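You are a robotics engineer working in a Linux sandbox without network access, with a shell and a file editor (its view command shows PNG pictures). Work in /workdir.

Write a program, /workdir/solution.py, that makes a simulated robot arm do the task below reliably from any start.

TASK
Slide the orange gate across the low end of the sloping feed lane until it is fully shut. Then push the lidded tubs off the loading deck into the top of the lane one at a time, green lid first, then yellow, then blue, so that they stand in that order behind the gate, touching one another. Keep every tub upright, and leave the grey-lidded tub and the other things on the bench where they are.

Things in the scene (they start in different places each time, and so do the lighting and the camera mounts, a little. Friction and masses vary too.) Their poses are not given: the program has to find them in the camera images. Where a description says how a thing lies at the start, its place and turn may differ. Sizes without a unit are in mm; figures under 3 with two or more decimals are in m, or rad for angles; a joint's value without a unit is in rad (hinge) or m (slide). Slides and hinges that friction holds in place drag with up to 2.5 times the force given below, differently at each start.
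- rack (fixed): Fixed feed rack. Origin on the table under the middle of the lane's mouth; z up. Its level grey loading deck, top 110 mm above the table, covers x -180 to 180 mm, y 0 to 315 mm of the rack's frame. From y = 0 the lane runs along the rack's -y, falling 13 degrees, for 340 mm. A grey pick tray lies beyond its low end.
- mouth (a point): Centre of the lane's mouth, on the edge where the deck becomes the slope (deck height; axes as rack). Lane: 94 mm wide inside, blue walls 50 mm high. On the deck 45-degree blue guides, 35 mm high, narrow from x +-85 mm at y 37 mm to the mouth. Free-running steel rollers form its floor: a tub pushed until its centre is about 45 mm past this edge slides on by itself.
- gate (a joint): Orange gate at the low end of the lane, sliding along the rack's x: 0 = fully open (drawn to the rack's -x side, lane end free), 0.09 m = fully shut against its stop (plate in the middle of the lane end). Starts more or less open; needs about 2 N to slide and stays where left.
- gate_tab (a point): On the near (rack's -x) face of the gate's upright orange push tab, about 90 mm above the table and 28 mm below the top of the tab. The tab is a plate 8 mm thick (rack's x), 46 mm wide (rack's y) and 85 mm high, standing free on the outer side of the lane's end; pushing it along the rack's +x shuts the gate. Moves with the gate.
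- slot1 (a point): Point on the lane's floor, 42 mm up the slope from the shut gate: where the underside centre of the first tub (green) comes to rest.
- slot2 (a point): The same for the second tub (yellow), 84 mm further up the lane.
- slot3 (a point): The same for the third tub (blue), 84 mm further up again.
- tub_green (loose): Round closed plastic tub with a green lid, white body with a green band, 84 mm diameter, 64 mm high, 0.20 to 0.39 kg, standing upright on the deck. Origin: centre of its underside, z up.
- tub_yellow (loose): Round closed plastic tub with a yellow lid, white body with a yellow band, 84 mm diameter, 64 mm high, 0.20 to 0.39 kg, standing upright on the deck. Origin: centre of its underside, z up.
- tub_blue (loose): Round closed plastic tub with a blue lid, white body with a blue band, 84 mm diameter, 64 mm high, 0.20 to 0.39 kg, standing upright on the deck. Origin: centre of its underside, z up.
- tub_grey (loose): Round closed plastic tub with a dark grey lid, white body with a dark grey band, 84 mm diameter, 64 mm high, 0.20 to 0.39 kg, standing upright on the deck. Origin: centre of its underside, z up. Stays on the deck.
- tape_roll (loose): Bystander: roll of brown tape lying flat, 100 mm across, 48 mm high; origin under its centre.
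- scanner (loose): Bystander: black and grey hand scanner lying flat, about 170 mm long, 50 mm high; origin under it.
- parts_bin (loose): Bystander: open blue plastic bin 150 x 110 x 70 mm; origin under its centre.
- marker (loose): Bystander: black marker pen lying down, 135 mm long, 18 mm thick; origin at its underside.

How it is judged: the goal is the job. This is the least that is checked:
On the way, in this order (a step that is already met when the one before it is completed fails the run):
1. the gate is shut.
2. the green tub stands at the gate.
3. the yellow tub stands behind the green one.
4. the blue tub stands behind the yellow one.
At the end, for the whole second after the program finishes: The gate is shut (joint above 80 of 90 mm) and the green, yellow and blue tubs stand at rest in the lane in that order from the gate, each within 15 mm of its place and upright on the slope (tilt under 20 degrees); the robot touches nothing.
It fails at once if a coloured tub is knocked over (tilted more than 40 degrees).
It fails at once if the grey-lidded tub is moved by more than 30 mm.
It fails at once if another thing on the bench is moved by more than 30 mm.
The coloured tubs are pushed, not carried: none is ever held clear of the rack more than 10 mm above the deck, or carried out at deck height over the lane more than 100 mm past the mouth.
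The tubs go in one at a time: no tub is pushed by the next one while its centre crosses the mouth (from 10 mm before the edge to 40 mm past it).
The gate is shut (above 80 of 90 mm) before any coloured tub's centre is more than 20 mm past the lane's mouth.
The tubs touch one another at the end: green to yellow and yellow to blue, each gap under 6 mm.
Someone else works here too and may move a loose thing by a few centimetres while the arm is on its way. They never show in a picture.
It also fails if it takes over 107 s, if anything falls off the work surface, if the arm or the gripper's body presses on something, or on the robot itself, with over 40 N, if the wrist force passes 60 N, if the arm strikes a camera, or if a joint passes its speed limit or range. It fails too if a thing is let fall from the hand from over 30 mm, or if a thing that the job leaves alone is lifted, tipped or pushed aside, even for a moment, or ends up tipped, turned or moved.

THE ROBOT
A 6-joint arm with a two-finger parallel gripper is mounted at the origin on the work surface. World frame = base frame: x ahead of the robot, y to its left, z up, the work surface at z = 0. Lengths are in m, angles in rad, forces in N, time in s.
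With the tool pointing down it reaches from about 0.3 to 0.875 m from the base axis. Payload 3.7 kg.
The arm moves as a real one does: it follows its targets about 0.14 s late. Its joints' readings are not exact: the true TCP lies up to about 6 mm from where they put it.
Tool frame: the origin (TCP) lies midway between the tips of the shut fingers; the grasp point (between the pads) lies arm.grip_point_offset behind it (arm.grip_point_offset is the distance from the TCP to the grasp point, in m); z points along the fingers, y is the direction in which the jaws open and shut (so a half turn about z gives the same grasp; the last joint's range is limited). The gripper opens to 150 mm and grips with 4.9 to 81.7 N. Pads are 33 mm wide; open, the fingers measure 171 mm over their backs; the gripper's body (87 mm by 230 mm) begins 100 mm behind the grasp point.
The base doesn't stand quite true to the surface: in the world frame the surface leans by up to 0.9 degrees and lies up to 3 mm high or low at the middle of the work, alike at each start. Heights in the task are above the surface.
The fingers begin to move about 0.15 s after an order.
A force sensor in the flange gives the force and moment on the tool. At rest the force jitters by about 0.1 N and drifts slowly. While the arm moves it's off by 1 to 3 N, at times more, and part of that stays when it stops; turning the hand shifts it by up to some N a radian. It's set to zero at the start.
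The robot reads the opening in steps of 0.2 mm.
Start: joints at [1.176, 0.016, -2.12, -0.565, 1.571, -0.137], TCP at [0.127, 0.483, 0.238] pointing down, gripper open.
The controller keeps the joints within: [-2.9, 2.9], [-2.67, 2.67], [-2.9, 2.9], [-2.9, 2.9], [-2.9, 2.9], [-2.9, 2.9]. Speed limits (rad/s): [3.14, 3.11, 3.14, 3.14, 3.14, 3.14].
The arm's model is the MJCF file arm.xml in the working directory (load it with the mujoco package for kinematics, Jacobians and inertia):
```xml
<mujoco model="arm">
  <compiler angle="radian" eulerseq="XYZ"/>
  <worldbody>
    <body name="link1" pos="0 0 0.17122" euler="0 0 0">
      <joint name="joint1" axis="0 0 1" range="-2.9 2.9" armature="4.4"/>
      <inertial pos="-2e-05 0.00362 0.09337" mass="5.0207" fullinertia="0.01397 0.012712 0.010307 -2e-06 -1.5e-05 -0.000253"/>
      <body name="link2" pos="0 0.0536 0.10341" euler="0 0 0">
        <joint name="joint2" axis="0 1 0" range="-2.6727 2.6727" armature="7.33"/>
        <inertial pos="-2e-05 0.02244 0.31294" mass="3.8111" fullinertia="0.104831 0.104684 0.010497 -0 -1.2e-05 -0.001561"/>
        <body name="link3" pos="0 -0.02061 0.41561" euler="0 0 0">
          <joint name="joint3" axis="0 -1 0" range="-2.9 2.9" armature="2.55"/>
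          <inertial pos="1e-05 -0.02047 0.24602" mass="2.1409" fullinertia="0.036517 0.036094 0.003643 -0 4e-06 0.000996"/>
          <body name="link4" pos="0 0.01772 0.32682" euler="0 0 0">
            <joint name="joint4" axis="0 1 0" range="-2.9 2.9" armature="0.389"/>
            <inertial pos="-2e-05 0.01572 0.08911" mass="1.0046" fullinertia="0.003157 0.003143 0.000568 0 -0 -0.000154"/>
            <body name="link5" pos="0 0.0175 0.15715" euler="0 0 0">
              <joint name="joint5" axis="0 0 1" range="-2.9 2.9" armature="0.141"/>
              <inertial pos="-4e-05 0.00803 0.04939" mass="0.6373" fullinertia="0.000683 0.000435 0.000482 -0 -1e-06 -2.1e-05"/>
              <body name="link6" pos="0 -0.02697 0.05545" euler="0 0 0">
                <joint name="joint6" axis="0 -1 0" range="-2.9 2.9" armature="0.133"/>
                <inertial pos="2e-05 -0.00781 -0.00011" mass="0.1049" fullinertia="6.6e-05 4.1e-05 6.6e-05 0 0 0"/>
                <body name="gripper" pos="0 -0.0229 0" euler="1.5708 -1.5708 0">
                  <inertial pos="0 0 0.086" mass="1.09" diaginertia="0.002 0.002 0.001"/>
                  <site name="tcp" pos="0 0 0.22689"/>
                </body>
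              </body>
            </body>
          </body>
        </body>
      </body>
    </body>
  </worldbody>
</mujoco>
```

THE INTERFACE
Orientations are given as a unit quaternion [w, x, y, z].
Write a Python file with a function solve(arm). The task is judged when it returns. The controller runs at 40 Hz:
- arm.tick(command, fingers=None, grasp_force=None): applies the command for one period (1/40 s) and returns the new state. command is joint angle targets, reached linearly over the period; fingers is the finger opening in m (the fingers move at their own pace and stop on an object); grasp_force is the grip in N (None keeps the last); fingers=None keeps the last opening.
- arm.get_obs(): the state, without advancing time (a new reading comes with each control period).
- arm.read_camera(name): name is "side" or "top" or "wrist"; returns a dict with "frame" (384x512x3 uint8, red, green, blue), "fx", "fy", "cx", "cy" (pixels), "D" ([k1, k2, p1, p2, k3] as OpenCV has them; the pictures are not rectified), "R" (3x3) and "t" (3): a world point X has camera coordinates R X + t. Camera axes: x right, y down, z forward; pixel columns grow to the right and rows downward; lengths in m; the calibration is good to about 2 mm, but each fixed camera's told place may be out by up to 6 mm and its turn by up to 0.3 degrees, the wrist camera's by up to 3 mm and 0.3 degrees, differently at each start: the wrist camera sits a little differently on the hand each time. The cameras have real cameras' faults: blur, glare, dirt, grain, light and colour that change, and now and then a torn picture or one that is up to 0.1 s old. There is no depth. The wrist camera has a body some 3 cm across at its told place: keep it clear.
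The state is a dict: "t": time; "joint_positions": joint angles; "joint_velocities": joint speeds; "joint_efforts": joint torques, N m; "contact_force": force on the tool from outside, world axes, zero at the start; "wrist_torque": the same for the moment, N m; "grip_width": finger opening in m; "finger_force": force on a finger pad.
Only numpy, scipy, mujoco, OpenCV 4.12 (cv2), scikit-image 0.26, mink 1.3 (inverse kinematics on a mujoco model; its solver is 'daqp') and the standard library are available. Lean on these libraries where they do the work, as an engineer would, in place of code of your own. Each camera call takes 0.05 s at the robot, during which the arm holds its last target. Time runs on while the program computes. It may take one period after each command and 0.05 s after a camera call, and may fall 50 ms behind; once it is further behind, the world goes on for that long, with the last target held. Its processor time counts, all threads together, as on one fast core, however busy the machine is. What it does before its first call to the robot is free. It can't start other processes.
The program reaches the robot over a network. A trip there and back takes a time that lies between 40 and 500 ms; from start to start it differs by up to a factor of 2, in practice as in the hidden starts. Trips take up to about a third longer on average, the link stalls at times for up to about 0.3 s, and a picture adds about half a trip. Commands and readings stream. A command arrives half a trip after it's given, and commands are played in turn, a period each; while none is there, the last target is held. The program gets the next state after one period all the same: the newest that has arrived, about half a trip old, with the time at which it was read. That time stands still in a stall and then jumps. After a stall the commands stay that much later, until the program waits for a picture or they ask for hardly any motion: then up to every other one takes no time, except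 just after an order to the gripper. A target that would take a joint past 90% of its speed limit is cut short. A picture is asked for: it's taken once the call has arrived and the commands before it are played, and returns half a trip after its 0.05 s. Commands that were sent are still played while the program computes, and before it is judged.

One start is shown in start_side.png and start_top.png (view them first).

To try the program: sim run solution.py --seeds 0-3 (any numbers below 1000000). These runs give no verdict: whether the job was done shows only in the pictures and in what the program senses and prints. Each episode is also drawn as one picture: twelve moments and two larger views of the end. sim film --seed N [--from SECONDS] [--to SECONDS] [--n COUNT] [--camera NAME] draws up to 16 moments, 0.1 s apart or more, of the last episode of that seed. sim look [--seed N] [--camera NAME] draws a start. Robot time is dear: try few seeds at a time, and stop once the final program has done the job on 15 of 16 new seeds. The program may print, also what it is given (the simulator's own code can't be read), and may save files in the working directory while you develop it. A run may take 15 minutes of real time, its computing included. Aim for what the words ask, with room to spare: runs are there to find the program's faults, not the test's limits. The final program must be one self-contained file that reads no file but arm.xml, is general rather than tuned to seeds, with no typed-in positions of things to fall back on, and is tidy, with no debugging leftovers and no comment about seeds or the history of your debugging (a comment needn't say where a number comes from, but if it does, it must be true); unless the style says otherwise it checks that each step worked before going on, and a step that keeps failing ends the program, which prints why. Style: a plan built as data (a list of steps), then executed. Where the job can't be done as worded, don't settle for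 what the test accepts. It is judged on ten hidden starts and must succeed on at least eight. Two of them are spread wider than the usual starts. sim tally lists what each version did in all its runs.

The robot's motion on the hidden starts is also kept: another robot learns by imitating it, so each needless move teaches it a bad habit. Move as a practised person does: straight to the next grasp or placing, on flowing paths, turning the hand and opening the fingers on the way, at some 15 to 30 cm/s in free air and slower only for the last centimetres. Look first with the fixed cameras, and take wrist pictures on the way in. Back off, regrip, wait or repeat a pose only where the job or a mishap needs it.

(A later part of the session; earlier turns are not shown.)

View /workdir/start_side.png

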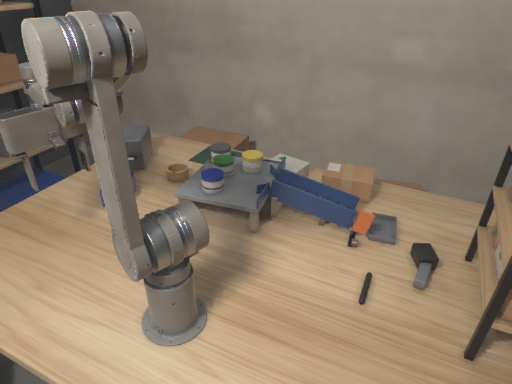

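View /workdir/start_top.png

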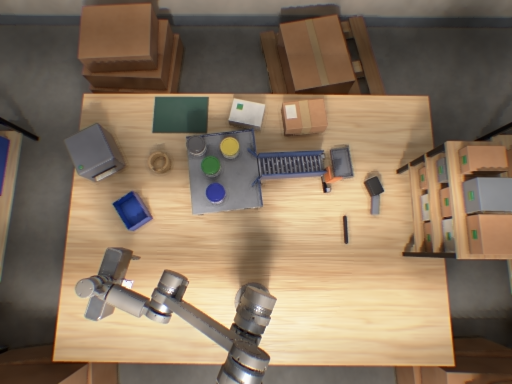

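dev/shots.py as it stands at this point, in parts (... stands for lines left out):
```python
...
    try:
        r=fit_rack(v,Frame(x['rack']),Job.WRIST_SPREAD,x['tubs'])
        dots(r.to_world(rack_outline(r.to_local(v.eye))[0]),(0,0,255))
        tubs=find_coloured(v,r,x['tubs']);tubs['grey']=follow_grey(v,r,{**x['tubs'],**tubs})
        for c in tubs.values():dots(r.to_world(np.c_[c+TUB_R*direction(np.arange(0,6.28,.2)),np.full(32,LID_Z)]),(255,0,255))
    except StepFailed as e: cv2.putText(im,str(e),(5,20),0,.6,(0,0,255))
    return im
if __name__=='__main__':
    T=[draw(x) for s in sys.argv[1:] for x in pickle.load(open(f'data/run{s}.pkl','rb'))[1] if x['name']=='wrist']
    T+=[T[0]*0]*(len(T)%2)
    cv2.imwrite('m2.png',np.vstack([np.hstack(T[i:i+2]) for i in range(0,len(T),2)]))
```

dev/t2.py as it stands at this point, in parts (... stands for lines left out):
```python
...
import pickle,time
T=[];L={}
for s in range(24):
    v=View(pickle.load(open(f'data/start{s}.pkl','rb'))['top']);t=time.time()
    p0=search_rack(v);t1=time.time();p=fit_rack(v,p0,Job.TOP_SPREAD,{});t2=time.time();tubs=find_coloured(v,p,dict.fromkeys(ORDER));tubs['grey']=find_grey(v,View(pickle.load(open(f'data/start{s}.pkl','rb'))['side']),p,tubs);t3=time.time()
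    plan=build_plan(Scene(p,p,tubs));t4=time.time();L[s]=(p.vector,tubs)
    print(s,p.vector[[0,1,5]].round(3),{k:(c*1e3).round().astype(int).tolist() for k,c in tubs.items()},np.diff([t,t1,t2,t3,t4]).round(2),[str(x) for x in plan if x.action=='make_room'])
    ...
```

```bash
cd /workdir; cat > solution.py <<'E'
"""Shut the feed lane's gate, then push the green, yellow and blue tubs into the lane.

The fixed cameras find the rack and the tubs. From them a plan is built as a list of steps, which
is then executed. On the way in to each push a wrist picture ties the rack and the tubs to the
hand. Tubs are pushed with the part-open fingers, which centre a round tub like a fork. A tub that
stands in the way of an earlier one is first pushed aside.

Lengths are in m, angles in rad. Positions of things are kept in the rack's frame.
"""
from collections import deque
from dataclasses import dataclass

import cv2
import mink
import mujoco
import numpy as np
from scipy.ndimage import uniform_filter1d
from scipy.optimize import least_squares
from scipy.spatial.transform import Rotation

cv2.setNumThreads(1)

# The shape of the rack and the tubs.
DECK_Z, DECK_HALF, DECK_LEN, DECK_T = 0.110, 0.180, 0.315, 0.012
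SLOPE = np.radians(13)
LANE_HALF, LANE_WALL_H, LANE_WALL_T = 0.047, 0.050, 0.006
GATE_ALONG = 0.317              # from the mouth down the lane to the shut gate
GUIDE_TIP, GUIDE_H, GUIDE_T, SIDE_WALL_H = (0.085, 0.037), 0.035, 0.005, 0.020
TAB_TOP, TAB_WIDTH, TAB_Y, TAB_SHUT_X, GATE_TRAVEL = 0.118, 0.046, -0.355, -0.033, 0.090
TUB_R, TUB_H, LID_SKIRT = 0.042, 0.064, 0.013
LID_Z = DECK_Z + TUB_H
ORDER = ("green", "yellow", "blue")

# The hand.
PERIOD = 1 / 40
FINGER_HALF_WIDTH, FINGER_T = 0.0165, 0.0105
FORK_OPENING, FULL_OPENING = 0.044, 0.150
FORK_REACH = FINGER_HALF_WIDTH + np.sqrt(TUB_R ** 2 - (FORK_OPENING / 2) ** 2)  # TCP to tub centre
FORK_SKEW = np.radians(20)      # how far the fork may point off the direction of the push
RUN_UP = 0.012                  # gap behind a thing when the fingers come down
MAX_REACH, MAX_WRIST_TURN = 0.90, 2.9
HAND_ROW = 280                  # below this row the wrist picture shows the gripper's body

# Fingertip heights above the table, speeds and forces.
TAB_PUSH_Z, PUSH_Z, CLEAR_Z, LOOK_Z, OVERVIEW_Z = 0.092, DECK_Z + 0.032, LID_Z + 0.035, 0.245, 0.42
RELEASE_Y = -0.060              # a tub pushed this far slides on by itself
FREE_SPEED, NEAR_SPEED, PUSH_SPEED, MOUTH_SPEED, CREEP_SPEED = 0.28, 0.17, 0.12, 0.08, 0.004
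TURN_SPEED = 1.5
BUMP_FORCE, STOP_FORCE = 15.0, 2.5
MAX_FAILURES = 3


class StepFailed(Exception):
    """A step did not work; the message says why."""


def direction(angle):
    return np.stack([np.cos(angle), np.sin(angle)], -1)


def without(tubs, tub):
    return {name: centre for name, centre in tubs.items() if name != tub}


def level_grid(xs, ys, z):
    x, y = np.meshgrid(xs, ys)
    return np.stack([x, y, np.full_like(x, z)], -1)


def lane_point(x, along, above=0.0):
    """The point `along` down the lane from the mouth and `above` its floor."""
    s, c = np.sin(SLOPE), np.cos(SLOPE)
    return np.array([x, -along * c - above * s, DECK_Z - along * s + above * c])


class Frame:
    """A rigid frame in the world, given as [x, y, z, roll, pitch, yaw]."""

    def __init__(self, vector):
        self.vector = np.array(vector, float)
        self.yaw = self.vector[5]
        self.R = Rotation.from_euler("xyz", self.vector[3:]).as_matrix()

    def to_world(self, points):
        return np.asarray(points) @ self.R.T + self.vector[:3]

    def to_local(self, points):
        return (np.asarray(points) - self.vector[:3]) @ self.R

    def hand_pose(self, xy, z, yaw):
        """A hand pose given in this frame, as [x, y, z, yaw] in the world."""
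        return np.append(self.to_world([*xy, z]), yaw + self.yaw)


# ------------------------------------------------------------------------------------- seeing

CELL = 0.003
DECK_GRID = level_grid(np.arange(-0.24, 0.24, CELL), np.arange(-0.10, 0.38, CELL), LID_Z)
DECK_XY = DECK_GRID[..., :2]
ON_DECK = ((np.abs(DECK_XY[..., 0]) < np.where(DECK_XY[..., 1] > 0.03, DECK_HALF - 0.01, 0.02))
           & (DECK_XY[..., 1] > RELEASE_Y) & (DECK_XY[..., 1] < DECK_LEN))


class View:
    """One calibrated picture. `shift` is added to the camera's told place."""

    def __init__(self, shot, shift=0.0):
        self.shot, self.R = shot, np.asarray(shot["R"])
        self.eye = shift - self.R.T @ shot["t"]
        self.rgb = cv2.GaussianBlur(shot["frame"].astype(np.float32), (0, 0), 0.7)
        self.usable = np.ones(self.rgb.shape[:2], np.float32)

    def project(self, points):
        """Pixels of world points (as cv2.projectPoints, without its costly Jacobian)."""
        s = self.shot
        cam = (points - self.eye) @ self.R.T
        x, y = np.moveaxis(np.clip(cam[..., :2] / cam[..., 2:], -1.0, 1.0), -1, 0)
        k1, k2, p1, p2, k3 = s["D"]
        r2 = x * x + y * y
        radial = 1 + r2 * (k1 + r2 * (k2 + r2 * k3))
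        u = x * radial + 2 * p1 * x * y + p2 * (r2 + 2 * x * x)
        v = y * radial + p1 * (r2 + 2 * y * y) + 2 * p2 * x * y
        return np.stack([s["fx"] * u + s["cx"], s["fy"] * v + s["cy"]], -1)

    def sample(self, points):
        """Colours at a 2-D array of world points, and where they are usable."""
        pixels = self.project(points).astype(np.float32)
        return (cv2.remap(self.rgb, pixels, None, cv2.INTER_LINEAR),
                cv2.remap(self.usable, pixels, None, cv2.INTER_LINEAR) > 0.99)

    def hide(self, points):
        """Mark what lies within the outline of these world points as unusable."""
        hull = cv2.convexHull(self.project(points).round().astype(np.int32))
        cv2.fillConvexPoly(self.usable, hull, 0.0)


def blueness(rgb):
    """Rises from wood through the grey deck to the blue walls, and hardly changes in shadow."""
    return np.log((rgb[..., 2] + 12) / (rgb[..., 0] + 12))


def lid_colour(rgb, tub):
    r, g, b = np.moveaxis(rgb, -1, 0)
    excess = {"green": g - np.maximum(r, b),
              "yellow": g - b - np.abs(r - g),
              "blue": b - np.maximum(r, g)}[tub]
    return excess / (rgb.max(-1) + 12)


def rise(profiles):
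    return np.gradient(uniform_filter1d(profiles, 3, axis=1), axis=1)


def strongest_edge(strength, offsets):
    """For each row of edge strengths: the offset of its peak, and the peak's height."""
    rows = np.arange(len(strength))
    i = strength[:, 1:-1].argmax(1) + 1
    before, peak, after = strength[rows, i - 1], strength[rows, i], strength[rows, i + 1]
    shift = 0.5 * (after - before) / np.maximum(2 * peak - before - after, 1e-6)
    return offsets[i] + np.clip(shift, -1, 1) * (offsets[1] - offsets[0]), peak


def camera_correction(view, tool, opening):
    """Sideways shift of the wrist camera, in the tool's frame, that puts the pads where they are."""
    points, normals, along = [], [], []
    for side in (-1, 1):
        y, back = side * opening / 2, -FINGER_HALF_WIDTH
        for start, end, normal in (((-0.011, y, 0), (0.011, y, 0), (0, -side, 0)),
                                   ((back, y, -0.020), (back, y, -0.004), (-1, 0, 0))):
            points += list(np.linspace(start, end, 10))
            normals += [normal] * 10
            along += [np.subtract(end, start)] * 10
    points, normals, offsets = np.array(points), np.array(normals), np.arange(-0.007, 0.007, 0.0003)
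    rgb, _ = view.sample(tool.to_world(points[:, None] + normals[:, None] * offsets[:, None]))
    offset, _ = strongest_edge(rise(rgb.sum(-1)), offsets)
    planes = np.cross(along, points - tool.to_local(view.eye))
    effect = planes / np.sum(planes * normals, axis=1, keepdims=True)
    fit = least_squares(lambda mm: effect @ mm + 1000 * offset, np.zeros(3), loss="soft_l1", f_scale=0.5)
    trusted = np.median(np.abs(fit.fun)) < 0.8 and np.linalg.norm(fit.x[:2]) < 5
    return fit.x * [0.001, 0.001, 0] * trusted


def search_rack(view):
    """Rough frame of the rack: where its outline best matches what is not wood."""
    cell = 0.008
    grid = level_grid(np.arange(0.1, 1.1, cell), np.arange(-0.75, 0.75, cell), DECK_Z)
    rgb, usable = view.sample(grid)
    blue = blueness(rgb)
    not_wood = np.clip((blue - np.median(blue[usable])) / 0.35, 0, 1) * usable
    span = np.arange(-48, 49) * cell
    patch = level_grid(span, span, 0)
    best, frame = 0.15, None
    for yaw in np.radians(np.arange(-60, 61, 3)):
        x, y, _ = np.moveaxis(Frame([0, 0, 0, 0, 0, yaw]).to_local(patch), -1, 0)
        deck = np.maximum(np.abs(x) - DECK_HALF, np.abs(y - DECK_LEN / 2) - DECK_LEN / 2)
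        lane = np.maximum(np.abs(x) - LANE_HALF - LANE_WALL_T, np.abs(y + 0.15) - 0.16)
        outside = np.minimum(deck, lane)
        rim, around = (outside < 0) & (outside > -0.04), (outside > 0.004) & (outside < 0.04)
        kernel = (rim / rim.sum() - around / around.sum()).astype(np.float32)
        _, score, _, (i, j) = cv2.minMaxLoc(cv2.filter2D(not_wood, -1, kernel))
        if score > best:
            best, frame = score, Frame([*grid[j, i, :2], 0, 0, 0, yaw])
    if frame is None:
        raise StepFailed("the rack is not in the top picture")
    return frame


def rack_outline(eye):
    """Points on the rack's outline as seen from `eye`, and their level outward normals.

    A side face that is turned to the eye is outlined by its lower edge, any other by its upper one.
    """
    edges = []
    for z, lower in ((DECK_Z, False), (DECK_Z - DECK_T, True)):
        edges += [((-0.17, DECK_LEN, z), (0.17, DECK_LEN, z), (0, 1, 0), lower),
                  ((-DECK_HALF, 0.03, z), (-DECK_HALF, 0.305, z), (-1, 0, 0), lower)]
    z = DECK_Z + SIDE_WALL_H
    edges.append(((DECK_HALF, 0.02, z), (DECK_HALF, 0.305, z), (1, 0, 0), False))
    z = DECK_Z + GUIDE_H
    for side in (-1, 1):
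        edges += [((side * 0.07, 0, z), (side * 0.17, 0, z), (0, -1, 0), False),
                  ((side * 0.10, GUIDE_T, DECK_Z), (side * 0.17, GUIDE_T, DECK_Z), (0, 1, 0), True)]
        for x, outward in ((LANE_HALF + LANE_WALL_T, side), (LANE_HALF, -side)):
            edges.append((lane_point(side * x, 0.01, LANE_WALL_H),
                          lane_point(side * x, 0.30, LANE_WALL_H), (outward, 0, 0), False))
    points, normals = [], []
    for start, end, normal, lower in edges:
        if (np.dot(eye - start, normal) > 0) == lower:
            count = int(np.linalg.norm(np.subtract(end, start)) / 0.006)
            points += list(np.linspace(start, end, count))
            normals += [normal] * count
    return np.array(points), np.array(normals)


def fit_rack(view, guess, spread, tubs):
    """Refine the rack's frame on its outline. `spread` is how far each coordinate may be off."""
    eye = guess.to_local(view.eye)
    points, normals = rack_outline(eye)
    for z in (DECK_Z + TUB_H / 2, LID_Z):
        for centre in tubs.values():
            sight = points + (eye - points) * (z - points[:, 2:]) / (eye[2] - points[:, 2:])
            free = np.linalg.norm(sight[:, :2] - centre, axis=1) > TUB_R + 0.006
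            points, normals = points[free], normals[free]
    pixel = (eye[2] - DECK_Z) / view.shot["fx"]
    frame, step = guess, np.zeros(6)
    for reach in (3 * spread[0], 0.010, 0.004 + pixel):
        offsets = np.arange(-reach, reach, pixel / 2)
        rgb, usable = view.sample(frame.to_world(points[:, None] + normals[:, None] * offsets[:, None]))
        usable = cv2.erode(usable.astype(np.uint8), np.ones((1, 7))) > 0
        offset, strength = strongest_edge(-rise(blueness(rgb)) * usable, offsets)
        seen = (strength > 0.015) & usable[:, len(offsets) // 2]
        if seen.sum() < 20:
            raise StepFailed("too little of the rack shows in the picture")
        rays = frame.to_world(points + normals * offset[:, None])[seen] - view.eye

        def misfit(step):
            trial = Frame(guess.vector + step * spread)
            origin, ray = trial.to_local(view.eye), rays @ trial.R
            hit = origin + ray * (points[seen, 2:] - origin[2]) / ray[:, 2:]
            return np.sum((hit - points[seen]) * normals[seen], axis=1) / pixel

        def robust_misfit(step):
            error = misfit(step)
            return np.append(0.5 * np.sign(error) * np.sqrt(np.log1p(error ** 2)), step)

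        step = least_squares(robust_misfit, step, max_nfev=15).x
        frame = Frame(guess.vector + step * spread)
    if np.mean(np.abs(misfit(step)) < 1.5) < 0.6:
        raise StepFailed("the rack's outline does not match the picture")
    return frame


def lid_scores(view, rack, tub, grid, allowed):
    """How much each grid point looks like this lid's centre: by colour, or for grey by its rim."""
    rgb, usable = view.sample(rack.to_world(grid))
    usable = cv2.erode(usable.astype(np.float32), np.ones((3, 3)))
    span = np.arange(-19, 20) * CELL
    x, y = np.meshgrid(span, span)
    radius = np.maximum(np.hypot(x, y), 1e-6)

    def mean_over(image, region, weight=1.0):
        kernel = (region * weight / region.sum()).astype(np.float32)
        return cv2.filter2D(image.astype(np.float32), -1, kernel, borderType=cv2.BORDER_CONSTANT)

    disc = radius < TUB_R
    visible = mean_over(usable, disc)
    allowed = allowed & (visible > 0.4)
    if not usable[allowed].any():
        return np.zeros(allowed.shape)
    if tub == "grey":
        gy, gx = np.gradient(np.log(rgb + 12), axis=(0, 1))
        xx, xy, yy = (gx * gx).sum(-1), (gx * gy).sum(-1), (gy * gy).sum(-1)
        scale = usable / (xx + yy + 0.002)
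        rim = np.abs(radius - TUB_R) < CELL
        score = (mean_over((xx - yy) * scale, rim, (x * x - y * y) / radius ** 2)
                 + mean_over(2 * xy * scale, rim, 2 * x * y / radius ** 2)
                 - 0.4 * mean_over((xx + yy) * scale, radius < 0.75 * TUB_R))
    else:
        colour = lid_colour(rgb, tub)
        colour = np.maximum(colour - np.median(colour[allowed & (usable > 0)]), 0) * usable
        around = ~disc & (radius < span[-1])
        score = (mean_over(colour, disc) / np.maximum(visible, 0.4)
                 - mean_over(colour, around) / np.maximum(mean_over(usable, around), 0.3))
    return score * allowed


def best_point(scores, points, least=0.06):
    best = np.unravel_index(scores.argmax(), scores.shape)
    return points[best] if scores[best] > least else None


def fit_lid(view, rack, centre):
    """Refine the centre of a level lid on its rim; None if no such rim is there."""
    if centre is None:
        return None
    eye = rack.to_local(view.eye)
    pixel = (eye[2] - LID_Z) / view.shot["fx"]
    normals = direction(np.linspace(0, 2 * np.pi, 60, endpoint=False))
    for reach in (0.008 + pixel, 0.003 + pixel):
        offsets = np.arange(-reach, reach, pixel / 2)
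        xy = centre + normals[:, None] * (TUB_R + offsets[:, None])
        shows_skirt = normals @ (eye[:2] - centre) > TUB_R
        z = np.broadcast_to((LID_Z - LID_SKIRT * shows_skirt)[:, None], xy.shape[:2])
        rgb, usable = view.sample(rack.to_world(np.dstack([xy, z])))
        offset, strength = strongest_edge(np.linalg.norm(rise(np.log(rgb + 12)), axis=-1), offsets)
        seen = usable.all(1)
        if seen.mean() < 0.45:
            return None
        fit = least_squares(lambda d: normals[seen] @ d - offset[seen] / pixel, np.zeros(2),
                            loss="cauchy", f_scale=0.7)
        centre = centre + fit.x * pixel
    on_rim = (np.abs(fit.fun) < 0.8 + 0.001 / pixel) & (strength[seen] > 0.02)
    return centre if on_rim.mean() > 0.7 and on_rim.sum() > 0.4 * len(normals) else None


def search_coloured(view, rack, tub, near=None):
    scores = lid_scores(view, rack, tub, DECK_GRID, ON_DECK)
    if near is not None:
        scores = scores * (np.linalg.norm(DECK_XY - near, axis=-1) < 0.08)
    return best_point(scores, DECK_XY)


def find_coloured(view, rack, expected):
    """Centres of the coloured tubs that show near where `expected` has them (None: anywhere)."""
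    found = {tub: fit_lid(view, rack, search_coloured(view, rack, tub, near))
             for tub, near in without(expected, "grey").items()}
    return {tub: centre for tub, centre in found.items() if centre is not None}


def grey_scores(view, rack, tubs, shift=(0, 0)):
    free = ON_DECK.copy()
    for centre in without(tubs, "grey").values():
        free &= np.linalg.norm(DECK_XY - centre, axis=-1) > 1.8 * TUB_R
    return lid_scores(view, rack, "grey", DECK_GRID + [*shift, 0], free)


def find_grey(top, side, rack, tubs):
    """Centre of the grey tub. From above a tub's shadow can pass for it, so both views vote."""
    scores = grey_scores(top, rack, tubs)
    from_side = {tub: search_coloured(side, rack, tub) for tub in tubs}
    shifts = [centre - tubs[tub] for tub, centre in from_side.items() if centre is not None]
    if shifts:
        scores = scores + cv2.dilate(grey_scores(side, rack, tubs, np.median(shifts, 0)), np.ones((5, 5)))
    rough = best_point(scores, DECK_XY, 0.35)
    if rough is None:
        raise StepFailed("the grey tub is not in the pictures")
    fitted = fit_lid(top, rack, rough)
    return rough if fitted is None else fitted


def follow_tubs(view, rack, tubs):
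    """New centres of those of the known tubs that show in the picture."""
    found = find_coloured(view, rack, tubs)
    distance = np.linalg.norm(DECK_XY - tubs["grey"], axis=-1)
    prior = np.select([distance < 0.01, distance < 0.06], [1.4, 1.0])
    rough = best_point(grey_scores(view, rack, {**tubs, **found}) * prior, DECK_XY, 0.4)
    grey = fit_lid(view, rack, rough)
    return found if grey is None else {**found, "grey": grey}


def find_in_lane(view, rack, tub):
    """How far down the lane from the mouth a tub stands, or None."""
    across, along = np.meshgrid(np.arange(-0.06, 0.061, CELL), np.arange(-0.06, GATE_ALONG + 0.06, CELL))
    origin = lane_point(0, 0, TUB_H)
    grid = origin + across[..., None] * [1, 0, 0] + along[..., None] * (lane_point(0, 1, TUB_H) - origin)
    return best_point(lid_scores(view, rack, tub, grid, (np.abs(across) < 0.012) & (along > 0)), along)


def find_tab(view, rack):
    """Middle of the top edge of the tab's near face, from a picture taken above the lane's end."""
    grid = level_grid(np.arange(TAB_SHUT_X - GATE_TRAVEL - 0.025, TAB_SHUT_X + 0.03, 0.001),
                      np.arange(TAB_Y - 0.06, TAB_Y + 0.06, 0.001), TAB_TOP)
    rgb, usable = view.sample(rack.to_world(grid))
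    redness = np.log((rgb[..., 0] + 12) / (rgb[..., 1] + 12))
    plain, orange = np.percentile(redness[usable], [60, 98])
    mask = ((redness > (plain + orange) / 2) & usable).astype(np.uint8)
    mask = cv2.morphologyEx(mask, cv2.MORPH_OPEN, np.ones((3, 3)))
    count, labels, stats, _ = cv2.connectedComponentsWithStats(mask)
    if count > 1 and orange - plain > 0.08:
        x, y, _ = grid[labels == 1 + stats[1:, cv2.CC_STAT_AREA].argmax()].T
        tab = np.array([x[y < y.min() + 0.03].min(), y.min() + TAB_WIDTH / 2])
        if abs(tab[1] - TAB_Y) < 0.025 and tab[0] > TAB_SHUT_X - GATE_TRAVEL - 0.012:
            return tab
    raise StepFailed("the gate's tab is not in the wrist picture")


# ----------------------------------------------------------------------------------- planning

# A route costs its length plus penalties. From BLOCKED on it brushes a coloured tub; from UNSAFE
# on it comes too near the grey tub or a wall, or asks more than the arm can do.
BLOCKED, UNSAFE = 1.0, 5.0
FINGER_R = 0.007                # each finger counts as two posts of this radius
LEEWAY = 0.003                  # how much tighter than planned a route may turn out


@dataclass
class Route:
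    """One push: the tub's centre, the TCP and the way the fork faces, sample by sample."""
    centres: np.ndarray
    hand: np.ndarray
    facing: np.ndarray
    backhand: bool      # the hand is half a turn round, with the camera trailing

    @property
    def yaw(self):
        return self.facing + np.pi * self.backhand

    @property
    def start(self):
        return self.hand[0] - RUN_UP * direction(self.facing[0])


def crowding(gap, least, penalty):
    """Cost of passing something at this gap: mild when near, `penalty` and more below `least`."""
    short = least - gap
    return penalty * (8 * np.clip(short + 0.010, 0, 0.010) + (short > 0) * (1 + 50 * short))


def distance_to_front(points):
    """Distance from points on the deck to the guides and the front walls beside them."""
    p = np.stack([np.abs(points[..., 0]) - LANE_HALF, points[..., 1]], -1)
    guide = np.subtract(GUIDE_TIP, [LANE_HALF, 0])
    along = np.clip(p @ guide / (guide @ guide), 0, 1)
    to_guide = np.linalg.norm(p - along[..., None] * guide, axis=-1)
    return np.minimum(to_guide, np.where(p[..., 0] > 0, p[..., 1] - GUIDE_T, np.inf))


class Routes:
    """Candidate pushes of one tub, from its centre and heading, indexed [route, sample]."""

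    def __init__(self, rack, tub, centres, heading):
        self.tub, self.centres = tub, centres
        world = rack.to_world(np.dstack([centres - FORK_REACH * direction(heading), 0 * heading]))
        least_yaw = np.arctan2(world[..., 1], world[..., 0]) - MAX_WRIST_TURN - rack.yaw
        self.backhand = (least_yaw - heading).max(1) > FORK_SKEW
        self.facing = np.where(self.backhand[:, None], heading, np.maximum(heading, least_yaw))
        ahead = direction(self.facing)
        self.hand = centres - FORK_REACH * ahead
        ahead = np.concatenate([ahead[:, :1], ahead], 1)
        hand = np.concatenate([self.hand[:, :1] - RUN_UP * ahead[:, :1], self.hand], 1)
        across = ahead[..., ::-1] * [-1, 1] * (FORK_OPENING + FINGER_T) / 2
        self.fingers = np.concatenate([hand + side * across + end * ahead
                                       for side in (-1, 1) for end in (-0.012, 0.012)], 1)
        steps = np.linalg.norm(np.diff(centres, axis=1), axis=-1)
        turns = np.abs(np.diff(heading, axis=1))
        bend = (turns / np.maximum(steps, 1e-4)).max(1)
        reach = np.linalg.norm(world[..., :2], axis=-1).max(1) + RUN_UP
        self.cost = (steps.sum(1) + 0.03 * turns.sum(1) + 0.002 * np.maximum(bend - 15, 0)
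                     + 0.1 * np.abs(self.facing - heading).max(1) + 0.15 * self.backhand
                     + UNSAFE * ((bend > 60) | (reach > MAX_REACH)) + self._rack_cost())

    def _rack_cost(self):
        x, y = np.moveaxis(self.centres, -1, 0)
        to_guides = np.where(np.abs(x) > 0.003, distance_to_front(self.centres) - TUB_R, 0.02)
        to_edges = np.minimum.reduce([DECK_HALF - GUIDE_T - TUB_R - x,
                                      DECK_HALF - 0.035 + x, DECK_LEN - 0.035 - y])
        gaps = [(distance_to_front(self.fingers) - FINGER_R, 0.003)]
        gaps += [(gap, np.minimum(0.002, gap[:, 0] - 0.001)) for gap in (to_guides, to_edges)]
        return sum(crowding(gap.min(1), least, BLOCKED) + UNSAFE * (gap.min(1) < least)
                   for gap, least in gaps)

    def passing_cost(self, tub, centre, leeway=0.0):
        """Cost, for each route, of another tub standing at `centre`."""
        def distance(points):
            return np.sqrt((points[..., 0] - centre[0]) ** 2 + (points[..., 1] - centre[1]) ** 2)

        least, penalty = (0.009 - leeway, UNSAFE) if tub == "grey" else (0.004 - leeway, BLOCKED)
        gap = distance(self.centres) - 2 * TUB_R
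        finger_gap = distance(self.fingers).min(1) - TUB_R - FINGER_R
        return (crowding(gap.min(1), np.minimum(least, gap[:, 0] - 0.001), penalty)
                + crowding(finger_gap, least + 0.002, penalty) + UNSAFE * (finger_gap < 0.002))

    def total_cost(self, tubs, leeway=0.0):
        return self.cost + sum(self.passing_cost(name, centre, leeway)
                               for name, centre in without(tubs, self.tub).items())

    def pick(self, i):
        return Route(self.centres[i], self.hand[i], self.facing[i], bool(self.backhand[i]))


def feed_routes(rack, tub, start):
    """Smooth (Bezier) curves from a tub to the lane's axis, then straight through the mouth."""
    angle, lead, tail, join = (v.ravel() for v in np.meshgrid(
        np.radians(np.arange(-200, 21, 10)), [0.2, 0.4, 0.65], [0.2, 0.4, 0.65], [0.005, 0.035]))
    end = np.column_stack([0 * join, np.minimum(join, start[1] - 0.04)])
    span = np.linalg.norm(end - start, axis=1)
    controls = np.stack([start + 0 * end, start + (lead * span)[:, None] * direction(angle),
                         end + (tail * span)[:, None] * [0, 1], end], 1)
    t = np.linspace(0, 1, 20)[:, None]
    curve = np.hstack([(1 - t) ** 3, 3 * t * (1 - t) ** 2, 3 * t * t * (1 - t), t ** 3]) @ controls
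    tangent = np.hstack([(1 - t) ** 2, 2 * t * (1 - t), t * t]) @ np.diff(controls, axis=1)
    heading = np.unwrap(np.arctan2(tangent[..., 1], tangent[..., 0])[:, ::-1])[:, ::-1]
    straight = np.linspace(end, np.minimum(end, [0, RELEASE_Y]), 4, axis=1)[:, 1:]
    return Routes(rack, tub, np.concatenate([curve, straight], 1), np.pad(heading, ((0, 0), (0, 3)), "edge"))


def shove_routes(rack, tub, start):
    """Short straight pushes of a tub in all directions that leave it well back from the mouth."""
    angle, length = (v.ravel() for v in np.meshgrid(
        np.radians(np.arange(-315, 45, 10)), np.arange(0.02, 0.1, 0.015)))
    end = start + length[:, None] * direction(angle)
    routes = Routes(rack, tub, np.linspace(start, end, 6, axis=1), np.tile(angle[:, None], 6))
    routes.cost += UNSAFE * (end[:, 1] < 0.08)
    return routes


def best_feed(rack, tubs, tub):
    routes = feed_routes(rack, tub, tubs[tub])
    cost = routes.total_cost(tubs)
    return cost.min(), routes.pick(cost.argmin())


def best_shove(rack, tubs, tub):
    """The push that best opens a way to the lane for `tub`: (cost of that way, tub pushed, route)."""
    feeds = feed_routes(rack, tub, tubs[tub])
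    options = []
    for other in without(without(tubs, "grey"), tub):
        shoves = shove_routes(rack, other, tubs[other])
        effort = shoves.total_cost(tubs)
        rest = feeds.total_cost(without(tubs, other))
        for i in np.flatnonzero(effort < BLOCKED):
            way = (rest + feeds.passing_cost(other, shoves.centres[i, -1])).min()
            options.append((way + effort[i], way, other, shoves.pick(i)))

    def with_later_feed(option):
        cost, _, other, route = option
        later = {name: tubs[name] for name in tubs if name not in ORDER[:ORDER.index(other)]}
        return cost + best_feed(rack, {**later, other: route.centres[-1]}, other)[0]

    options.sort(key=lambda option: option[0])
    return min(options[:10], key=with_later_feed)[1:] if options else (np.inf, None, None)


@dataclass
class Step:
    action: str
    tub: str = None
    route: Route = None

    def __str__(self):
        return " ".join(filter(None, (self.action.replace("_", " "), self.tub)))


def plan_pushes(rack, tubs, tub):
    """The pushes that take one tub into the lane. `tubs` is updated to what they leave on the deck."""
    pushes = []
    cost, route = best_feed(rack, tubs, tub)
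    while cost >= BLOCKED and len(pushes) < 2:
        opened, other, shove = best_shove(rack, tubs, tub)
        if opened > cost - 0.2:
            break
        pushes.append(Step("make_room", other, shove))
        tubs[other] = shove.centres[-1]
        cost, route = best_feed(rack, tubs, tub)
    if cost >= UNSAFE:
        raise StepFailed(f"there is no safe way to push the {tub} tub to the lane")
    del tubs[tub]
    return pushes + [Step("feed", tub, route)]


def build_plan(scene):
    """The steps still to do. Each push is checked from the place where the hand next stops to look."""
    plan = [] if scene.gate_shut else [Step("look_at_gate"), Step("shut_gate"), Step("look_from_top")]
    tubs, check = dict(scene.tubs), []
    for tub in (name for name in ORDER if name in scene.tubs):
        for push in plan_pushes(scene.rack, tubs, tub):
            plan += [Step("approach", push.tub, push.route), *check, Step("look_at_deck", push.tub), push]
            check = [Step("check_lane", tub)] if push.action == "feed" else []
    return plan + [Step("withdraw"), Step("check_lane", ORDER[-1])]


def refit(push, scene):
    """Fit a planned push to where the tubs now stand. Returns the cost of its new route."""
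    if push.action == "feed":
        routes = feed_routes(scene.rack, push.tub, scene.tubs[push.tub])
    else:
        routes = shove_routes(scene.rack, push.tub, scene.tubs[push.tub])
    cost = routes.total_cost(scene.tubs, LEEWAY)
    change = 0.1 * np.abs(routes.facing[:, 0] + np.pi * routes.backhand - push.route.yaw[0])
    change += 30 * np.linalg.norm(routes.centres[:, -1] - push.route.centres[-1], axis=1)
    best = np.argmin(cost + change)
    push.route = routes.pick(best)
    return cost[best]


# ------------------------------------------------------------------------------------- moving

class Hand:
    """Moves the downward-pointing hand through poses [x, y, z, yaw] in the world."""

    def __init__(self, arm):
        self.arm = arm
        self.model = mujoco.MjModel.from_xml_path("arm.xml")
        self.data = mujoco.MjData(self.model)
        self.task = mink.FrameTask("tcp", "site", position_cost=1.0, orientation_cost=0.3)
        self.limits = [mink.ConfigurationLimit(self.model)]
        self.target = mink.Configuration(self.model)
        self.state = arm.get_obs()
        self.target.update(np.array(self.state["joint_positions"]))
        self.pose = self.measured_pose()
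        self.forces = deque([np.array(self.state["contact_force"])], maxlen=16)
        self.deaf_until = 0.0       # the fading of a contact is not a new one
        self.away = np.zeros(2)     # the way back from what was last pushed
        self.camera_shift = np.zeros(3)

    def measured_pose(self):
        self.data.qpos[:] = self.state["joint_positions"]
        mujoco.mj_kinematics(self.model, self.data)
        return np.append(self.data.site("tcp").xpos, self.data.qpos[0] - self.data.qpos[5])

    def tool_frame(self):
        return Frame([*self.pose[:3], np.pi, 0, self.pose[3]])

    def force_change(self):
        """The recent change of force; the sensor's zero wanders too much to use the force itself."""
        return self.forces[-1] - np.median(list(self.forces)[:8], axis=0)

    def tick(self, pose, fingers=None):
        turn = mink.SO3.from_rpy_radians(np.pi, 0, pose[3])
        self.task.set_target(mink.SE3.from_rotation_and_translation(turn, pose[:3]))
        for _ in range(2):
            velocity = mink.solve_ik(self.target, [self.task], 1.0, "daqp", 1e-8, limits=self.limits)
            self.target.integrate_inplace(velocity, 1.0)
        self.pose = pose
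        self.state = self.arm.tick(self.target.q, fingers)
        self.forces.append(np.array(self.state["contact_force"]))

    def track(self, path):
        """One pose per period, flowing through [(pose, speed), ...] with the corners rounded."""
        poses = np.array([self.pose] + [pose for pose, _ in path])
        legs = np.diff(poses, axis=0)
        times = np.maximum(np.linalg.norm(legs[:, :3], axis=1) / [speed for _, speed in path],
                           np.abs(legs[:, 3]) / TURN_SPEED)
        times = np.append(0, np.cumsum(times + 1e-6))
        clock = np.arange(-7 * PERIOD, times[-1] + 8 * PERIOD, PERIOD)
        track = np.column_stack([np.interp(clock, times, column) for column in poses.T])
        for width in (9, 7):
            track = uniform_filter1d(track, width, axis=0, mode="nearest")
        return track[1:]

    def move(self, path, fingers=None):
        for pose in self.track(path):
            self.tick(pose, fingers)
            if self.state["t"] > self.deaf_until and np.linalg.norm(self.force_change()) > BUMP_FORCE:
                self.recoil()
                raise StepFailed("the hand met an unexpected force")

    def travel(self, goal, fingers=None):
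        """Rise away from what was pushed, then swing round the base to a pose above the rack."""
        start, path = self.pose.copy(), []
        if start[2] < CLEAR_Z:
            start[:3] += [*self.away, min(CLEAR_Z - start[2], 0.07)]
            path.append((start, NEAR_SPEED))
        ends = [[np.hypot(*p[:2]), np.arctan2(p[1], p[0]), *p[2:]] for p in (start, goal)]
        for radius, bearing, z, yaw in np.linspace(*ends, 12)[1:]:
            path.append((np.array([*(radius * direction(bearing)), z, yaw]), FREE_SPEED))
        self.move(path, fingers)

    def recoil(self):
        """Take the pressure off at once: aim just back from where the hand really is."""
        for pose in np.linspace(self.pose, self.measured_pose() + [*self.away / 4, 0, 0], 4)[1:]:
            self.tick(pose)
        self.deaf_until = self.state["t"] + 0.8

    def settle(self):
        """Hold until the arm has all but caught up with its target."""
        self.state = self.arm.get_obs()
        for _ in range(30):
            error = np.abs(self.measured_pose() - self.pose)
            if error[:3].max() < 0.002 and error[3] < 0.01:
                break
            self.tick(self.pose)

    def calibrate_camera(self):
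        view = View(self.arm.read_camera("wrist"))
        self.camera_shift = camera_correction(view, self.tool_frame(), self.state["grip_width"])

    def look(self):
        """A wrist picture in which the hand itself is marked unusable."""
        self.settle()
        tool, gap = self.tool_frame(), self.state["grip_width"] / 2
        view = View(self.arm.read_camera("wrist"), tool.R @ self.camera_shift)
        view.usable[HAND_ROW:] = 0
        for side in (-1, 1):
            view.hide(tool.to_world([(x, side * y, z) for x in (-0.018, 0.018) for z in (0.002, -0.11)
                                     for y in (gap - 0.003, gap + FINGER_T + 0.002)]))
        return view


# ---------------------------------------------------------------------------------- executing

@dataclass
class Scene:
    top_rack: Frame     # the rack as the top camera places it
    rack: Frame         # the rack as the wrist camera last placed it; the hand moves by this one
    tubs: dict          # centres of the tubs on the deck
    tab: np.ndarray = None
    gate_shut: bool = False


def retry(measure, tries=3):
    """Take a measurement, again with a fresh picture if it fails."""
    for _ in range(tries - 1):
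        try:
            return measure()
        except StepFailed:
            pass
    return measure()


class Job:
    """Executes a plan. Each step's action is the method of that name."""

    TOP_SPREAD = np.array([0.008, 0.008, 0.001, 0.001, 0.001, 0.03])
    WRIST_SPREAD = np.array([0.008, 0.008, 0.003, 0.005, 0.005, 0.008])

    def __init__(self, arm):
        self.arm, self.hand = arm, Hand(arm)
        self.scene, self.plan = None, []

    def run(self):
        self.hand.calibrate_camera()
        self.scene = retry(self.survey)
        self.make_plan()
        failures = 0
        while self.plan:
            step = self.plan.pop(0)
            try:
                getattr(self, step.action)(step)
            except StepFailed as error:
                failures += 1
                if failures > MAX_FAILURES:
                    raise StepFailed(f"'{step}' keeps failing: {error}") from error
                print(f"'{step}' failed: {error}")
                self.plan = [Step("take_stock")] if self.scene.gate_shut else build_plan(self.scene)

    def make_plan(self):
        self.plan = build_plan(self.scene)
        print("plan:", ", ".join(map(str, self.plan)))

    def survey(self):
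        top, side = View(self.arm.read_camera("top")), View(self.arm.read_camera("side"))
        rack = fit_rack(top, search_rack(top), self.TOP_SPREAD, {})
        tubs = find_coloured(top, rack, dict.fromkeys(ORDER))
        if len(tubs) < len(ORDER):
            raise StepFailed(f"only these coloured tubs show on the deck: {list(tubs)}")
        tubs["grey"] = find_grey(top, side, rack, tubs)
        return Scene(rack, rack, tubs)

    def update_tubs(self, found):
        """Take in new centres; True if a tub is not where the plan has it."""
        moved = [tub for tub in found if np.linalg.norm(found[tub] - self.scene.tubs[tub]) > 0.010]
        print("DBG", round(self.hand.state["t"],1), (self.scene.rack.vector*1e3).round(1).tolist(), {k:((found[k]*1e3).round().tolist(), ((found[k]-self.scene.tubs[k])*1e3).round(1).tolist()) for k in found})
        self.scene.tubs.update(found)
        if moved:
            print("not where expected:", ", ".join(moved))
        return bool(moved)

    def look_at_gate(self, step):
        scene = self.scene

        def measure():
            view = self.hand.look()
            rack = fit_rack(view, scene.rack, self.WRIST_SPREAD, scene.tubs)
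            return rack, find_tab(view, rack)

        spot = (TAB_SHUT_X - GATE_TRAVEL, TAB_Y + 0.05)
        self.hand.travel(scene.rack.hand_pose(spot, LOOK_Z - 0.015, 0), fingers=0.0)
        scene.rack, scene.tab = retry(measure)

    def shut_gate(self, step):
        """Push the tab with the shut fingers until the stop is felt where it should be."""
        hand, rack, (tab_x, tab_y) = self.hand, self.scene.rack, self.scene.tab

        def touching(x, z=TAB_PUSH_Z):
            return rack.hand_pose((x - FINGER_HALF_WIDTH, tab_y), z, 0)

        behind, inward = tab_x - RUN_UP, rack.R[:, 0]
        path = [(touching(behind - 0.004, TAB_TOP + 0.03), FREE_SPEED),
                (touching(behind), NEAR_SPEED),
                (touching(max(TAB_SHUT_X - 0.007, behind)), PUSH_SPEED),
                (touching(TAB_SHUT_X - 0.002), 3 * CREEP_SPEED),
                (touching(TAB_SHUT_X + 0.008), CREEP_SPEED)]
        hand.away = -RUN_UP * inward[:2]
        for pose in hand.track(path):
            hand.tick(pose)
            short = TAB_SHUT_X - FINGER_HALF_WIDTH - rack.to_local(hand.measured_pose()[:3])[0]
            change = hand.force_change()
            if (short < 0.003 and -change @ inward > STOP_FORCE) or np.linalg.norm(change) > BUMP_FORCE:
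                hand.recoil()
                print("DBG short", round(short*1e3,1), self.scene.tab, hand.camera_shift*1e3, (rack.vector-self.scene.top_rack.vector).round(4))
                if short > 0.006:
                    raise StepFailed(f"the hand was stopped {1000 * short:.0f} mm short of the gate's stop")
                self.scene.gate_shut = True
                return
        raise StepFailed("the gate's stop was not felt")

    def look_from_top(self, step):
        """With the arm still away from the deck, see whether anyone has moved a tub."""
        view = View(self.arm.read_camera("top"))
        if self.update_tubs(follow_tubs(view, self.scene.top_rack, self.scene.tubs)):
            self.make_plan()

    def approach(self, step):
        """Go above the start of a push, to where the wrist camera sees the tub past the fingers."""
        route = step.route
        spot = route.centres[0] if route.backhand else (route.start + route.centres[0]) / 2
        self.hand.travel(self.scene.rack.hand_pose(spot, LOOK_Z, route.yaw[0]), fingers=FORK_OPENING)

    def look_at_deck(self, step):
        """Measure the rack and the tubs afresh. This also shows whether room was made as planned."""
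        scene = self.scene

        def measure():
            view = self.hand.look()
            rack = fit_rack(view, scene.rack, self.WRIST_SPREAD, scene.tubs)
            found = follow_tubs(view, rack, scene.tubs)
            if step.tub not in found:
                raise StepFailed(f"the {step.tub} tub is not in the wrist picture")
            return rack, found

        scene.rack, found = retry(measure)
        if self.update_tubs(found) or refit(self.plan[0], scene) >= BLOCKED:
            self.make_plan()
            if self.plan[0].tub == step.tub:
                del self.plan[:2]       # the hand is at that tub and has just looked

    def push(self, step):
        route, rack = step.route, self.scene.rack
        path = [(rack.hand_pose(route.start, CLEAR_Z, route.yaw[0]), NEAR_SPEED),
                (rack.hand_pose(route.start, PUSH_Z, route.yaw[0]), NEAR_SPEED)]
        for centre, xy, yaw in zip(route.centres, route.hand, route.yaw):
            path.append((rack.hand_pose(xy, PUSH_Z, yaw), PUSH_SPEED if centre[1] > 0.03 else MOUTH_SPEED))
        self.hand.away = np.zeros(2)
        self.hand.move(path)
        self.hand.away = -RUN_UP * direction(route.facing[-1] + rack.yaw)

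    def make_room(self, step):
        self.push(step)
        self.scene.tubs[step.tub] = step.route.centres[-1]

    def feed(self, step):
        self.push(step)
        del self.scene.tubs[step.tub]

    def withdraw(self, step):
        """Lift the hand back over the deck, out of the top camera's view of the lane."""
        goal = self.scene.rack.hand_pose((0, 0.12), LOOK_Z, 0)
        self.hand.travel(np.append(goal[:3], self.hand.pose[3]))

    def check_lane(self, step):
        """The tubs up to this one must stand in their places behind the gate."""
        def measure():
            view = View(self.arm.read_camera("top"))
            for place, tub in enumerate(ORDER[:ORDER.index(step.tub) + 1]):
                along = find_in_lane(view, self.scene.top_rack, tub)
                print("DBG lane", tub, along and round(1e3*(along - (GATE_ALONG - TUB_R * (1 + 2 * place)))), end="; ")
                if along is None or abs(along - (GATE_ALONG - TUB_R * (1 + 2 * place))) > 0.015:
                    raise StepFailed(f"the {tub} tub is not in its place in the lane")

        retry(measure, tries=4)

    def take_stock(self, step):
        """After a mishap: look down on the whole deck, and plan again from what is there."""
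        scene = self.scene

        def measure():
            view = self.hand.look()
            rack = fit_rack(view, scene.rack, self.WRIST_SPREAD, {})
            found = find_coloured(view, rack, dict.fromkeys(ORDER))
            if tuple(found) != ORDER[len(ORDER) - len(found):]:
                raise StepFailed(f"the tubs left on the deck are out of turn: {list(found)}")
            return rack, found

        self.hand.travel(scene.rack.hand_pose((0, 0.17), OVERVIEW_Z, -np.pi / 2), fingers=FORK_OPENING)
        self.hand.move([(self.hand.pose, FREE_SPEED)] , fingers=FULL_OPENING)
        scene.rack, found = retry(measure)
        scene.tubs = {**found, "grey": scene.tubs["grey"]}
        if len(found) < len(ORDER):
            self.check_lane(Step("check_lane", ORDER[-len(found) - 1]))
        self.make_plan()


def solve(arm):
    try:
        Job(arm).run()
        print("done: the gate is shut and the tubs stand in the lane")
    except StepFailed as error:
        print("stopped:", error)
E
python - <<'E'
s=open('solution.py').read()
s=s.replace('''-np.pi / 2), fingers=FORK_OPENING)
        self.hand.move([(self.hand.pose, FREE_SPEED)] , fingers=FULL_OPENING)
''','''-np.pi / 2), fingers=FULL_OPENING)
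''')
s=s.replace('''    def move(self, path, fingers=None):
        for pose in self.track(path):
            self.tick(pose, fingers)
''','''    def move(self, path, fingers=None):
        """Follow a path. The fingers are set once they are above the rack and the tubs."""
        for pose in self.track(path):
            self.tick(pose, fingers if pose[2] > LID_Z else None)
''')
open('solution.py','w').write(s)
s=open('dev/shots.py').read()
s=s.replace("h.settle=","h.camera_shift=x.get('shift',np.zeros(3));h.settle=").replace("tubs=find_coloured(v,r,x['tubs']);tubs['grey']=follow_grey(v,r,{**x['tubs'],**tubs})","tubs=follow_tubs(v,r,x['tubs'])").replace("if x['name']=='wrist']","if x['name']=='wrist' and x['rack'] is not None]")
open('dev/shots.py','w').write(s)
s=open('dev/tail.py').read()
s=s.replace("name=n,","name=n,shift=j.hand.camera_shift.copy(),")
open('dev/tail.py','w').write(s)
E
cat > dev/t5.py <<'E'
import sys;sys.path[:0]=['.','dev']
from shots import *
from plot import fk
np.set_printoptions(precision=1,suppress=True,linewidth=200)
for s in range(24):
    d=pickle.load(open(f'data/start{s}.pkl','rb'));q=d['obs']['joint_positions']
    sh=camera_correction(View(d['wrist']),Frame([*fk(q),np.pi,0,q[0]-q[5]]),.15);print(s,sh*1e3)
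    if s>5:continue
    v=View(d['top']);p=fit_rack(v,search_rack(v),Job.TOP_SPREAD,{});top=find_coloured(v,p,dict.fromkeys(ORDER));top['grey']=find_grey(v,View(d['side']),p,top)
    for x in pickle.load(open(f'data/run{s}.pkl','rb'))[1]:
        if x['name']!='wrist':continue
        x['shift']=sh;v=wview(x);r=fit_rack(v,Frame(x['rack']),Job.WRIST_SPREAD,x['tubs'])
        print('   ',r.vector*1e3,{k:((c-top[k])*1e3).round(1).tolist() for k,c in follow_tubs(v,r,x['tubs']).items()})
E
python dev/t5.py; OMP_NUM_THREADS=1 python dev/t2.py
```

```text
0 [ 0.7 -0.8  0. ]
    [ 552.7  105.3   -4.4    2.8    0.3 -188.9] {}
    [ 549.5  105.2   -4.     3.3    0.3 -189.6] {'green': [7.9, -0.3], 'yellow': [8.5, -2.4], 'grey': [3.3, 1.9]}
    [ 552.6  104.    -3.8    3.9    2.  -191. ] {'yellow': [0.4, -1.7]}
    [ 557.7  101.8   -5.7    2.8    3.1 -186.7] {}
1 [0.3 1.7 0. ]
    [555.  161.5  -3.9   2.7   0.9 222.6] {}
    [558.6 153.   -4.4   4.    1.5 224.7] {'green': [1.8, -0.4], 'yellow': [-0.4, -2.2], 'blue': [-0.2, -0.1]}
    [562.7 151.7  -5.2   3.5   2.1 225.8] {'yellow': [0.6, -1.5], 'blue': [1.0, 0.4], 'grey': [1.4, -0.2]}
    [559.1 149.4  -7.6   2.6   2.2 224.1] {'blue': [2.6, 4.4]}
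2 [ 1.  -0.7  0. ]
    [533.5  -5.9  -6.5   4.1   0.8  27.8] {}
    [535.9  -6.   -6.4   6.5   4.7  32. ] {'blue': [4.6, 1.8]}
    [531.6  -5.5  -8.6   4.9   4.2  30.4] {'green': [6.1, 0.2], 'blue': [-23.0, -11.2], 'grey': [4.0, -0.7]}
    [536.1  -6.   -7.3   5.4   6.1  30.2] {'yellow': [-1.1, -1.7]}
    [531.6  -6.5  -6.7   5.9   8.4  30. ] {'blue': [-25.2, -9.4]}
3 [-1.1 -0.1  0. ]
    [ 500.6   10.1   -5.1    3.6    1.1 -245.3] {}
    [ 504.1   14.    -5.1    4.3    5.  -240.5] {'green': [5.5, 0.8], 'yellow': [1.6, -2.8], 'blue': [3.2, -1.3]}
    [ 501.8   15.4   -6.3    0.9    7.8 -238.1] {'yellow': [1.9, -2.1], 'blue': [3.1, -1.3], 'grey': [-3.3, -0.2]}
    [ 501.3   15.4   -4.6    4.5    7.  -241. ] {'blue': [2.1, -1.6]}
4 [-1.7 -0.3  0. ]
    [530.9  96.4  -7.8   4.5   1.3 374.1] {}
    [531.3  99.1  -6.8   5.5   2.3 376.7] {'green': [0.5, -0.3], 'blue': [-1.4, -1.5]}
    [536.6  98.2  -8.1   4.7   3.3 377.1] {'yellow': [-0.5, -1.3], 'blue': [-0.7, -1.3], 'grey': [0.7, -0.5]}
    [532.   99.8  -9.3   5.2   4.1 377.6] {'blue': [0.8, -0.8], 'grey': [2.2, 0.2]}
5 [-3.2 -0.7  0. ]
    [588.2 -19.6  -6.9   4.2   1.4  29.6] {}
    [587.1 -18.7  -8.1   6.8   5.2  32.8] {'green': [1.0, 1.6], 'yellow': [-0.1, -1.6], 'blue': [1.7, 1.0], 'grey': [0.9, -0.4]}
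    [587.1 -16.5 -10.7   4.6   5.3  32. ] {'green': [3.4, 1.2], 'blue': [3.0, 0.2], 'grey': [3.4, 0.9]}
    [586.6 -18.   -7.7   6.2   6.5  30.7] {'yellow': [-64.4, 3.2]}
    [590.  -17.6  -8.4   6.8   9.8  34.7] {'blue': [1.0, 1.6]}
6 [-0.7 -1.2  0. ]
7 [-0.7  0.5  0. ]
8 [-0.3  0.7  0. ]
9 [-1.2 -1.5  0. ]
10 [0.5 1.8 0. ]
11 [ 1.3 -1.3  0. ]
12 [-2.1  0.3  0. ]
13 [-1.1 -1.9  0. ]
14 [ 0.2 -0.8  0. ]
15 [-1.2  2.7  0. ]
16 [0.6 0.2 0. ]
17 [-2.8  0.2  0. ]
18 [ 0.8 -0.6  0. ]
19 [-0.6  1.6  0. ]
20 [-1.  -0.2  0. ]
21 [-2.  -0.6  0. ]
22 [-0.2 -0.8  0. ]
23 [-0.2 -0.6  0. ]
0 [ 0.561  0.104 -0.187] {'green': [-35, 246], 'yellow': [-116, 137], 'blue': [92, 117], 'grey': [126, 265]} [0.23 0.07 0.23 0.05] []
1 [0.557 0.162 0.226] {'green': [-110, 128], 'yellow': [106, 138], 'blue': [-5, 175], 'grey': [121, 265]} [0.23 0.08 0.23 0.04] []
2 [ 0.544 -0.005  0.033] {'green': [-2, 262], 'yellow': [109, 129], 'blue': [-55, 121], 'grey': [125, 267]} [0.22 0.09 0.22 0.36] ['make room blue']
3 [ 0.506  0.009 -0.238] {'green': [62, 114], 'yellow': [-26, 249], 'blue': [-92, 150], 'grey': [132, 269]} [0.24 0.08 0.24 0.04] []
4 [0.531 0.096 0.373] {'green': [-94, 149], 'yellow': [105, 151], 'blue': [11, 212], 'grey': [130, 265]} [0.25 0.07 0.24 0.04] []
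5 [ 0.59  -0.019  0.033] {'green': [-7, 239], 'yellow': [-58, 132], 'blue': [78, 129], 'grey': [124, 268]} [0.24 0.08 0.23 0.36] ['make room yellow']
6 [0.505 0.076 0.039] {'green': [11, 247], 'yellow': [93, 138], 'blue': [-55, 124], 'grey': [123, 270]} [0.26 0.07 0.22 0.33] ['make room blue']
7 [ 0.502 -0.063 -0.168] {'green': [111, 108], 'yellow': [-12, 203], 'blue': [-91, 120], 'grey': [126, 271]} [0.22 0.1  0.25 0.04] []
8 [ 0.535  0.04  -0.127] {'green': [6, 206], 'yellow': [84, 120], 'blue': [-67, 119], 'grey': [126, 269]} [0.25 0.08 0.23 0.29] ['make room blue']
9 [0.605 0.081 0.272] {'green': [-110, 146], 'yellow': [-8, 199], 'blue': [93, 134], 'grey': [125, 265]} [0.23 0.11 0.24 0.04] []
10 [ 0.53  -0.009  0.019] {'green': [-15, 227], 'yellow': [84, 164], 'blue': [-110, 131], 'grey': [122, 269]} [0.23 0.07 0.22 0.04] []
11 [ 0.524 -0.014 -0.128] {'green': [105, 149], 'yellow': [-77, 158], 'blue': [-26, 261], 'grey': [130, 268]} [0.23 0.06 0.23 0.04] []
12 [0.604 0.077 0.12 ] {'green': [-102, 208], 'yellow': [75, 135], 'blue': [9, 237], 'grey': [128, 268]} [0.24 0.1  0.24 0.04] []
13 [0.598 0.106 0.229] {'green': [-55, 122], 'yellow': [20, 239], 'blue': [76, 123], 'grey': [127, 267]} [0.24 0.08 0.24 0.29] ['make room blue']
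14 [0.538 0.012 0.139] {'green': [2, 229], 'yellow': [101, 118], 'blue': [-113, 158], 'grey': [130, 267]} [0.23 0.09 0.24 0.04] []
15 [ 0.54  -0.064 -0.098] {'green': [-83, 251], 'yellow': [-109, 127], 'blue': [107, 129], 'grey': [127, 271]} [0.22 0.07 0.23 0.05] []
16 [0.57  0.096 0.013] {'green': [-90, 144], 'yellow': [99, 136], 'blue': [-32, 242], 'grey': [121, 268]} [0.23 0.07 0.23 0.04] []
17 [0.586 0.058 0.045] {'green': [90, 156], 'yellow': [-63, 130], 'blue': [-4, 251], 'grey': [126, 262]} [0.23 0.07 0.24 0.04] []
18 [ 0.539  0.086 -0.001] {'green': [103, 126], 'yellow': [-38, 116], 'blue': [13, 225], 'grey': [127, 268]} [0.23 0.09 0.22 0.3 ] ['make room yellow']
19 [ 0.589 -0.055 -0.239] {'green': [-111, 140], 'yellow': [40, 150], 'blue': [-39, 245], 'grey': [122, 271]} [0.25 0.08 0.24 0.04] []
20 [ 0.537 -0.012 -0.014] {'green': [-7, 253], 'yellow': [72, 147], 'blue': [-119, 136], 'grey': [121, 267]} [0.24 0.07 0.21 0.04] []
21 [0.595 0.01  0.108] {'green': [97, 153], 'yellow': [9, 251], 'blue': [-49, 101], 'grey': [125, 271]} [0.25 0.07 0.23 0.3 ] ['make room blue']
22 [0.589 0.024 0.064] {'green': [-12, 212], 'yellow': [-115, 110], 'blue': [39, 103], 'grey': [129, 274]} [0.24 0.09 0.22 0.3 ] ['make room blue']
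23 [ 0.566 -0.063 -0.301] {'green': [98, 123], 'yellow': [-108, 177], 'blue': [9, 206], 'grey': [126, 266]} [0.23 0.06 0.22 0.04] []
```

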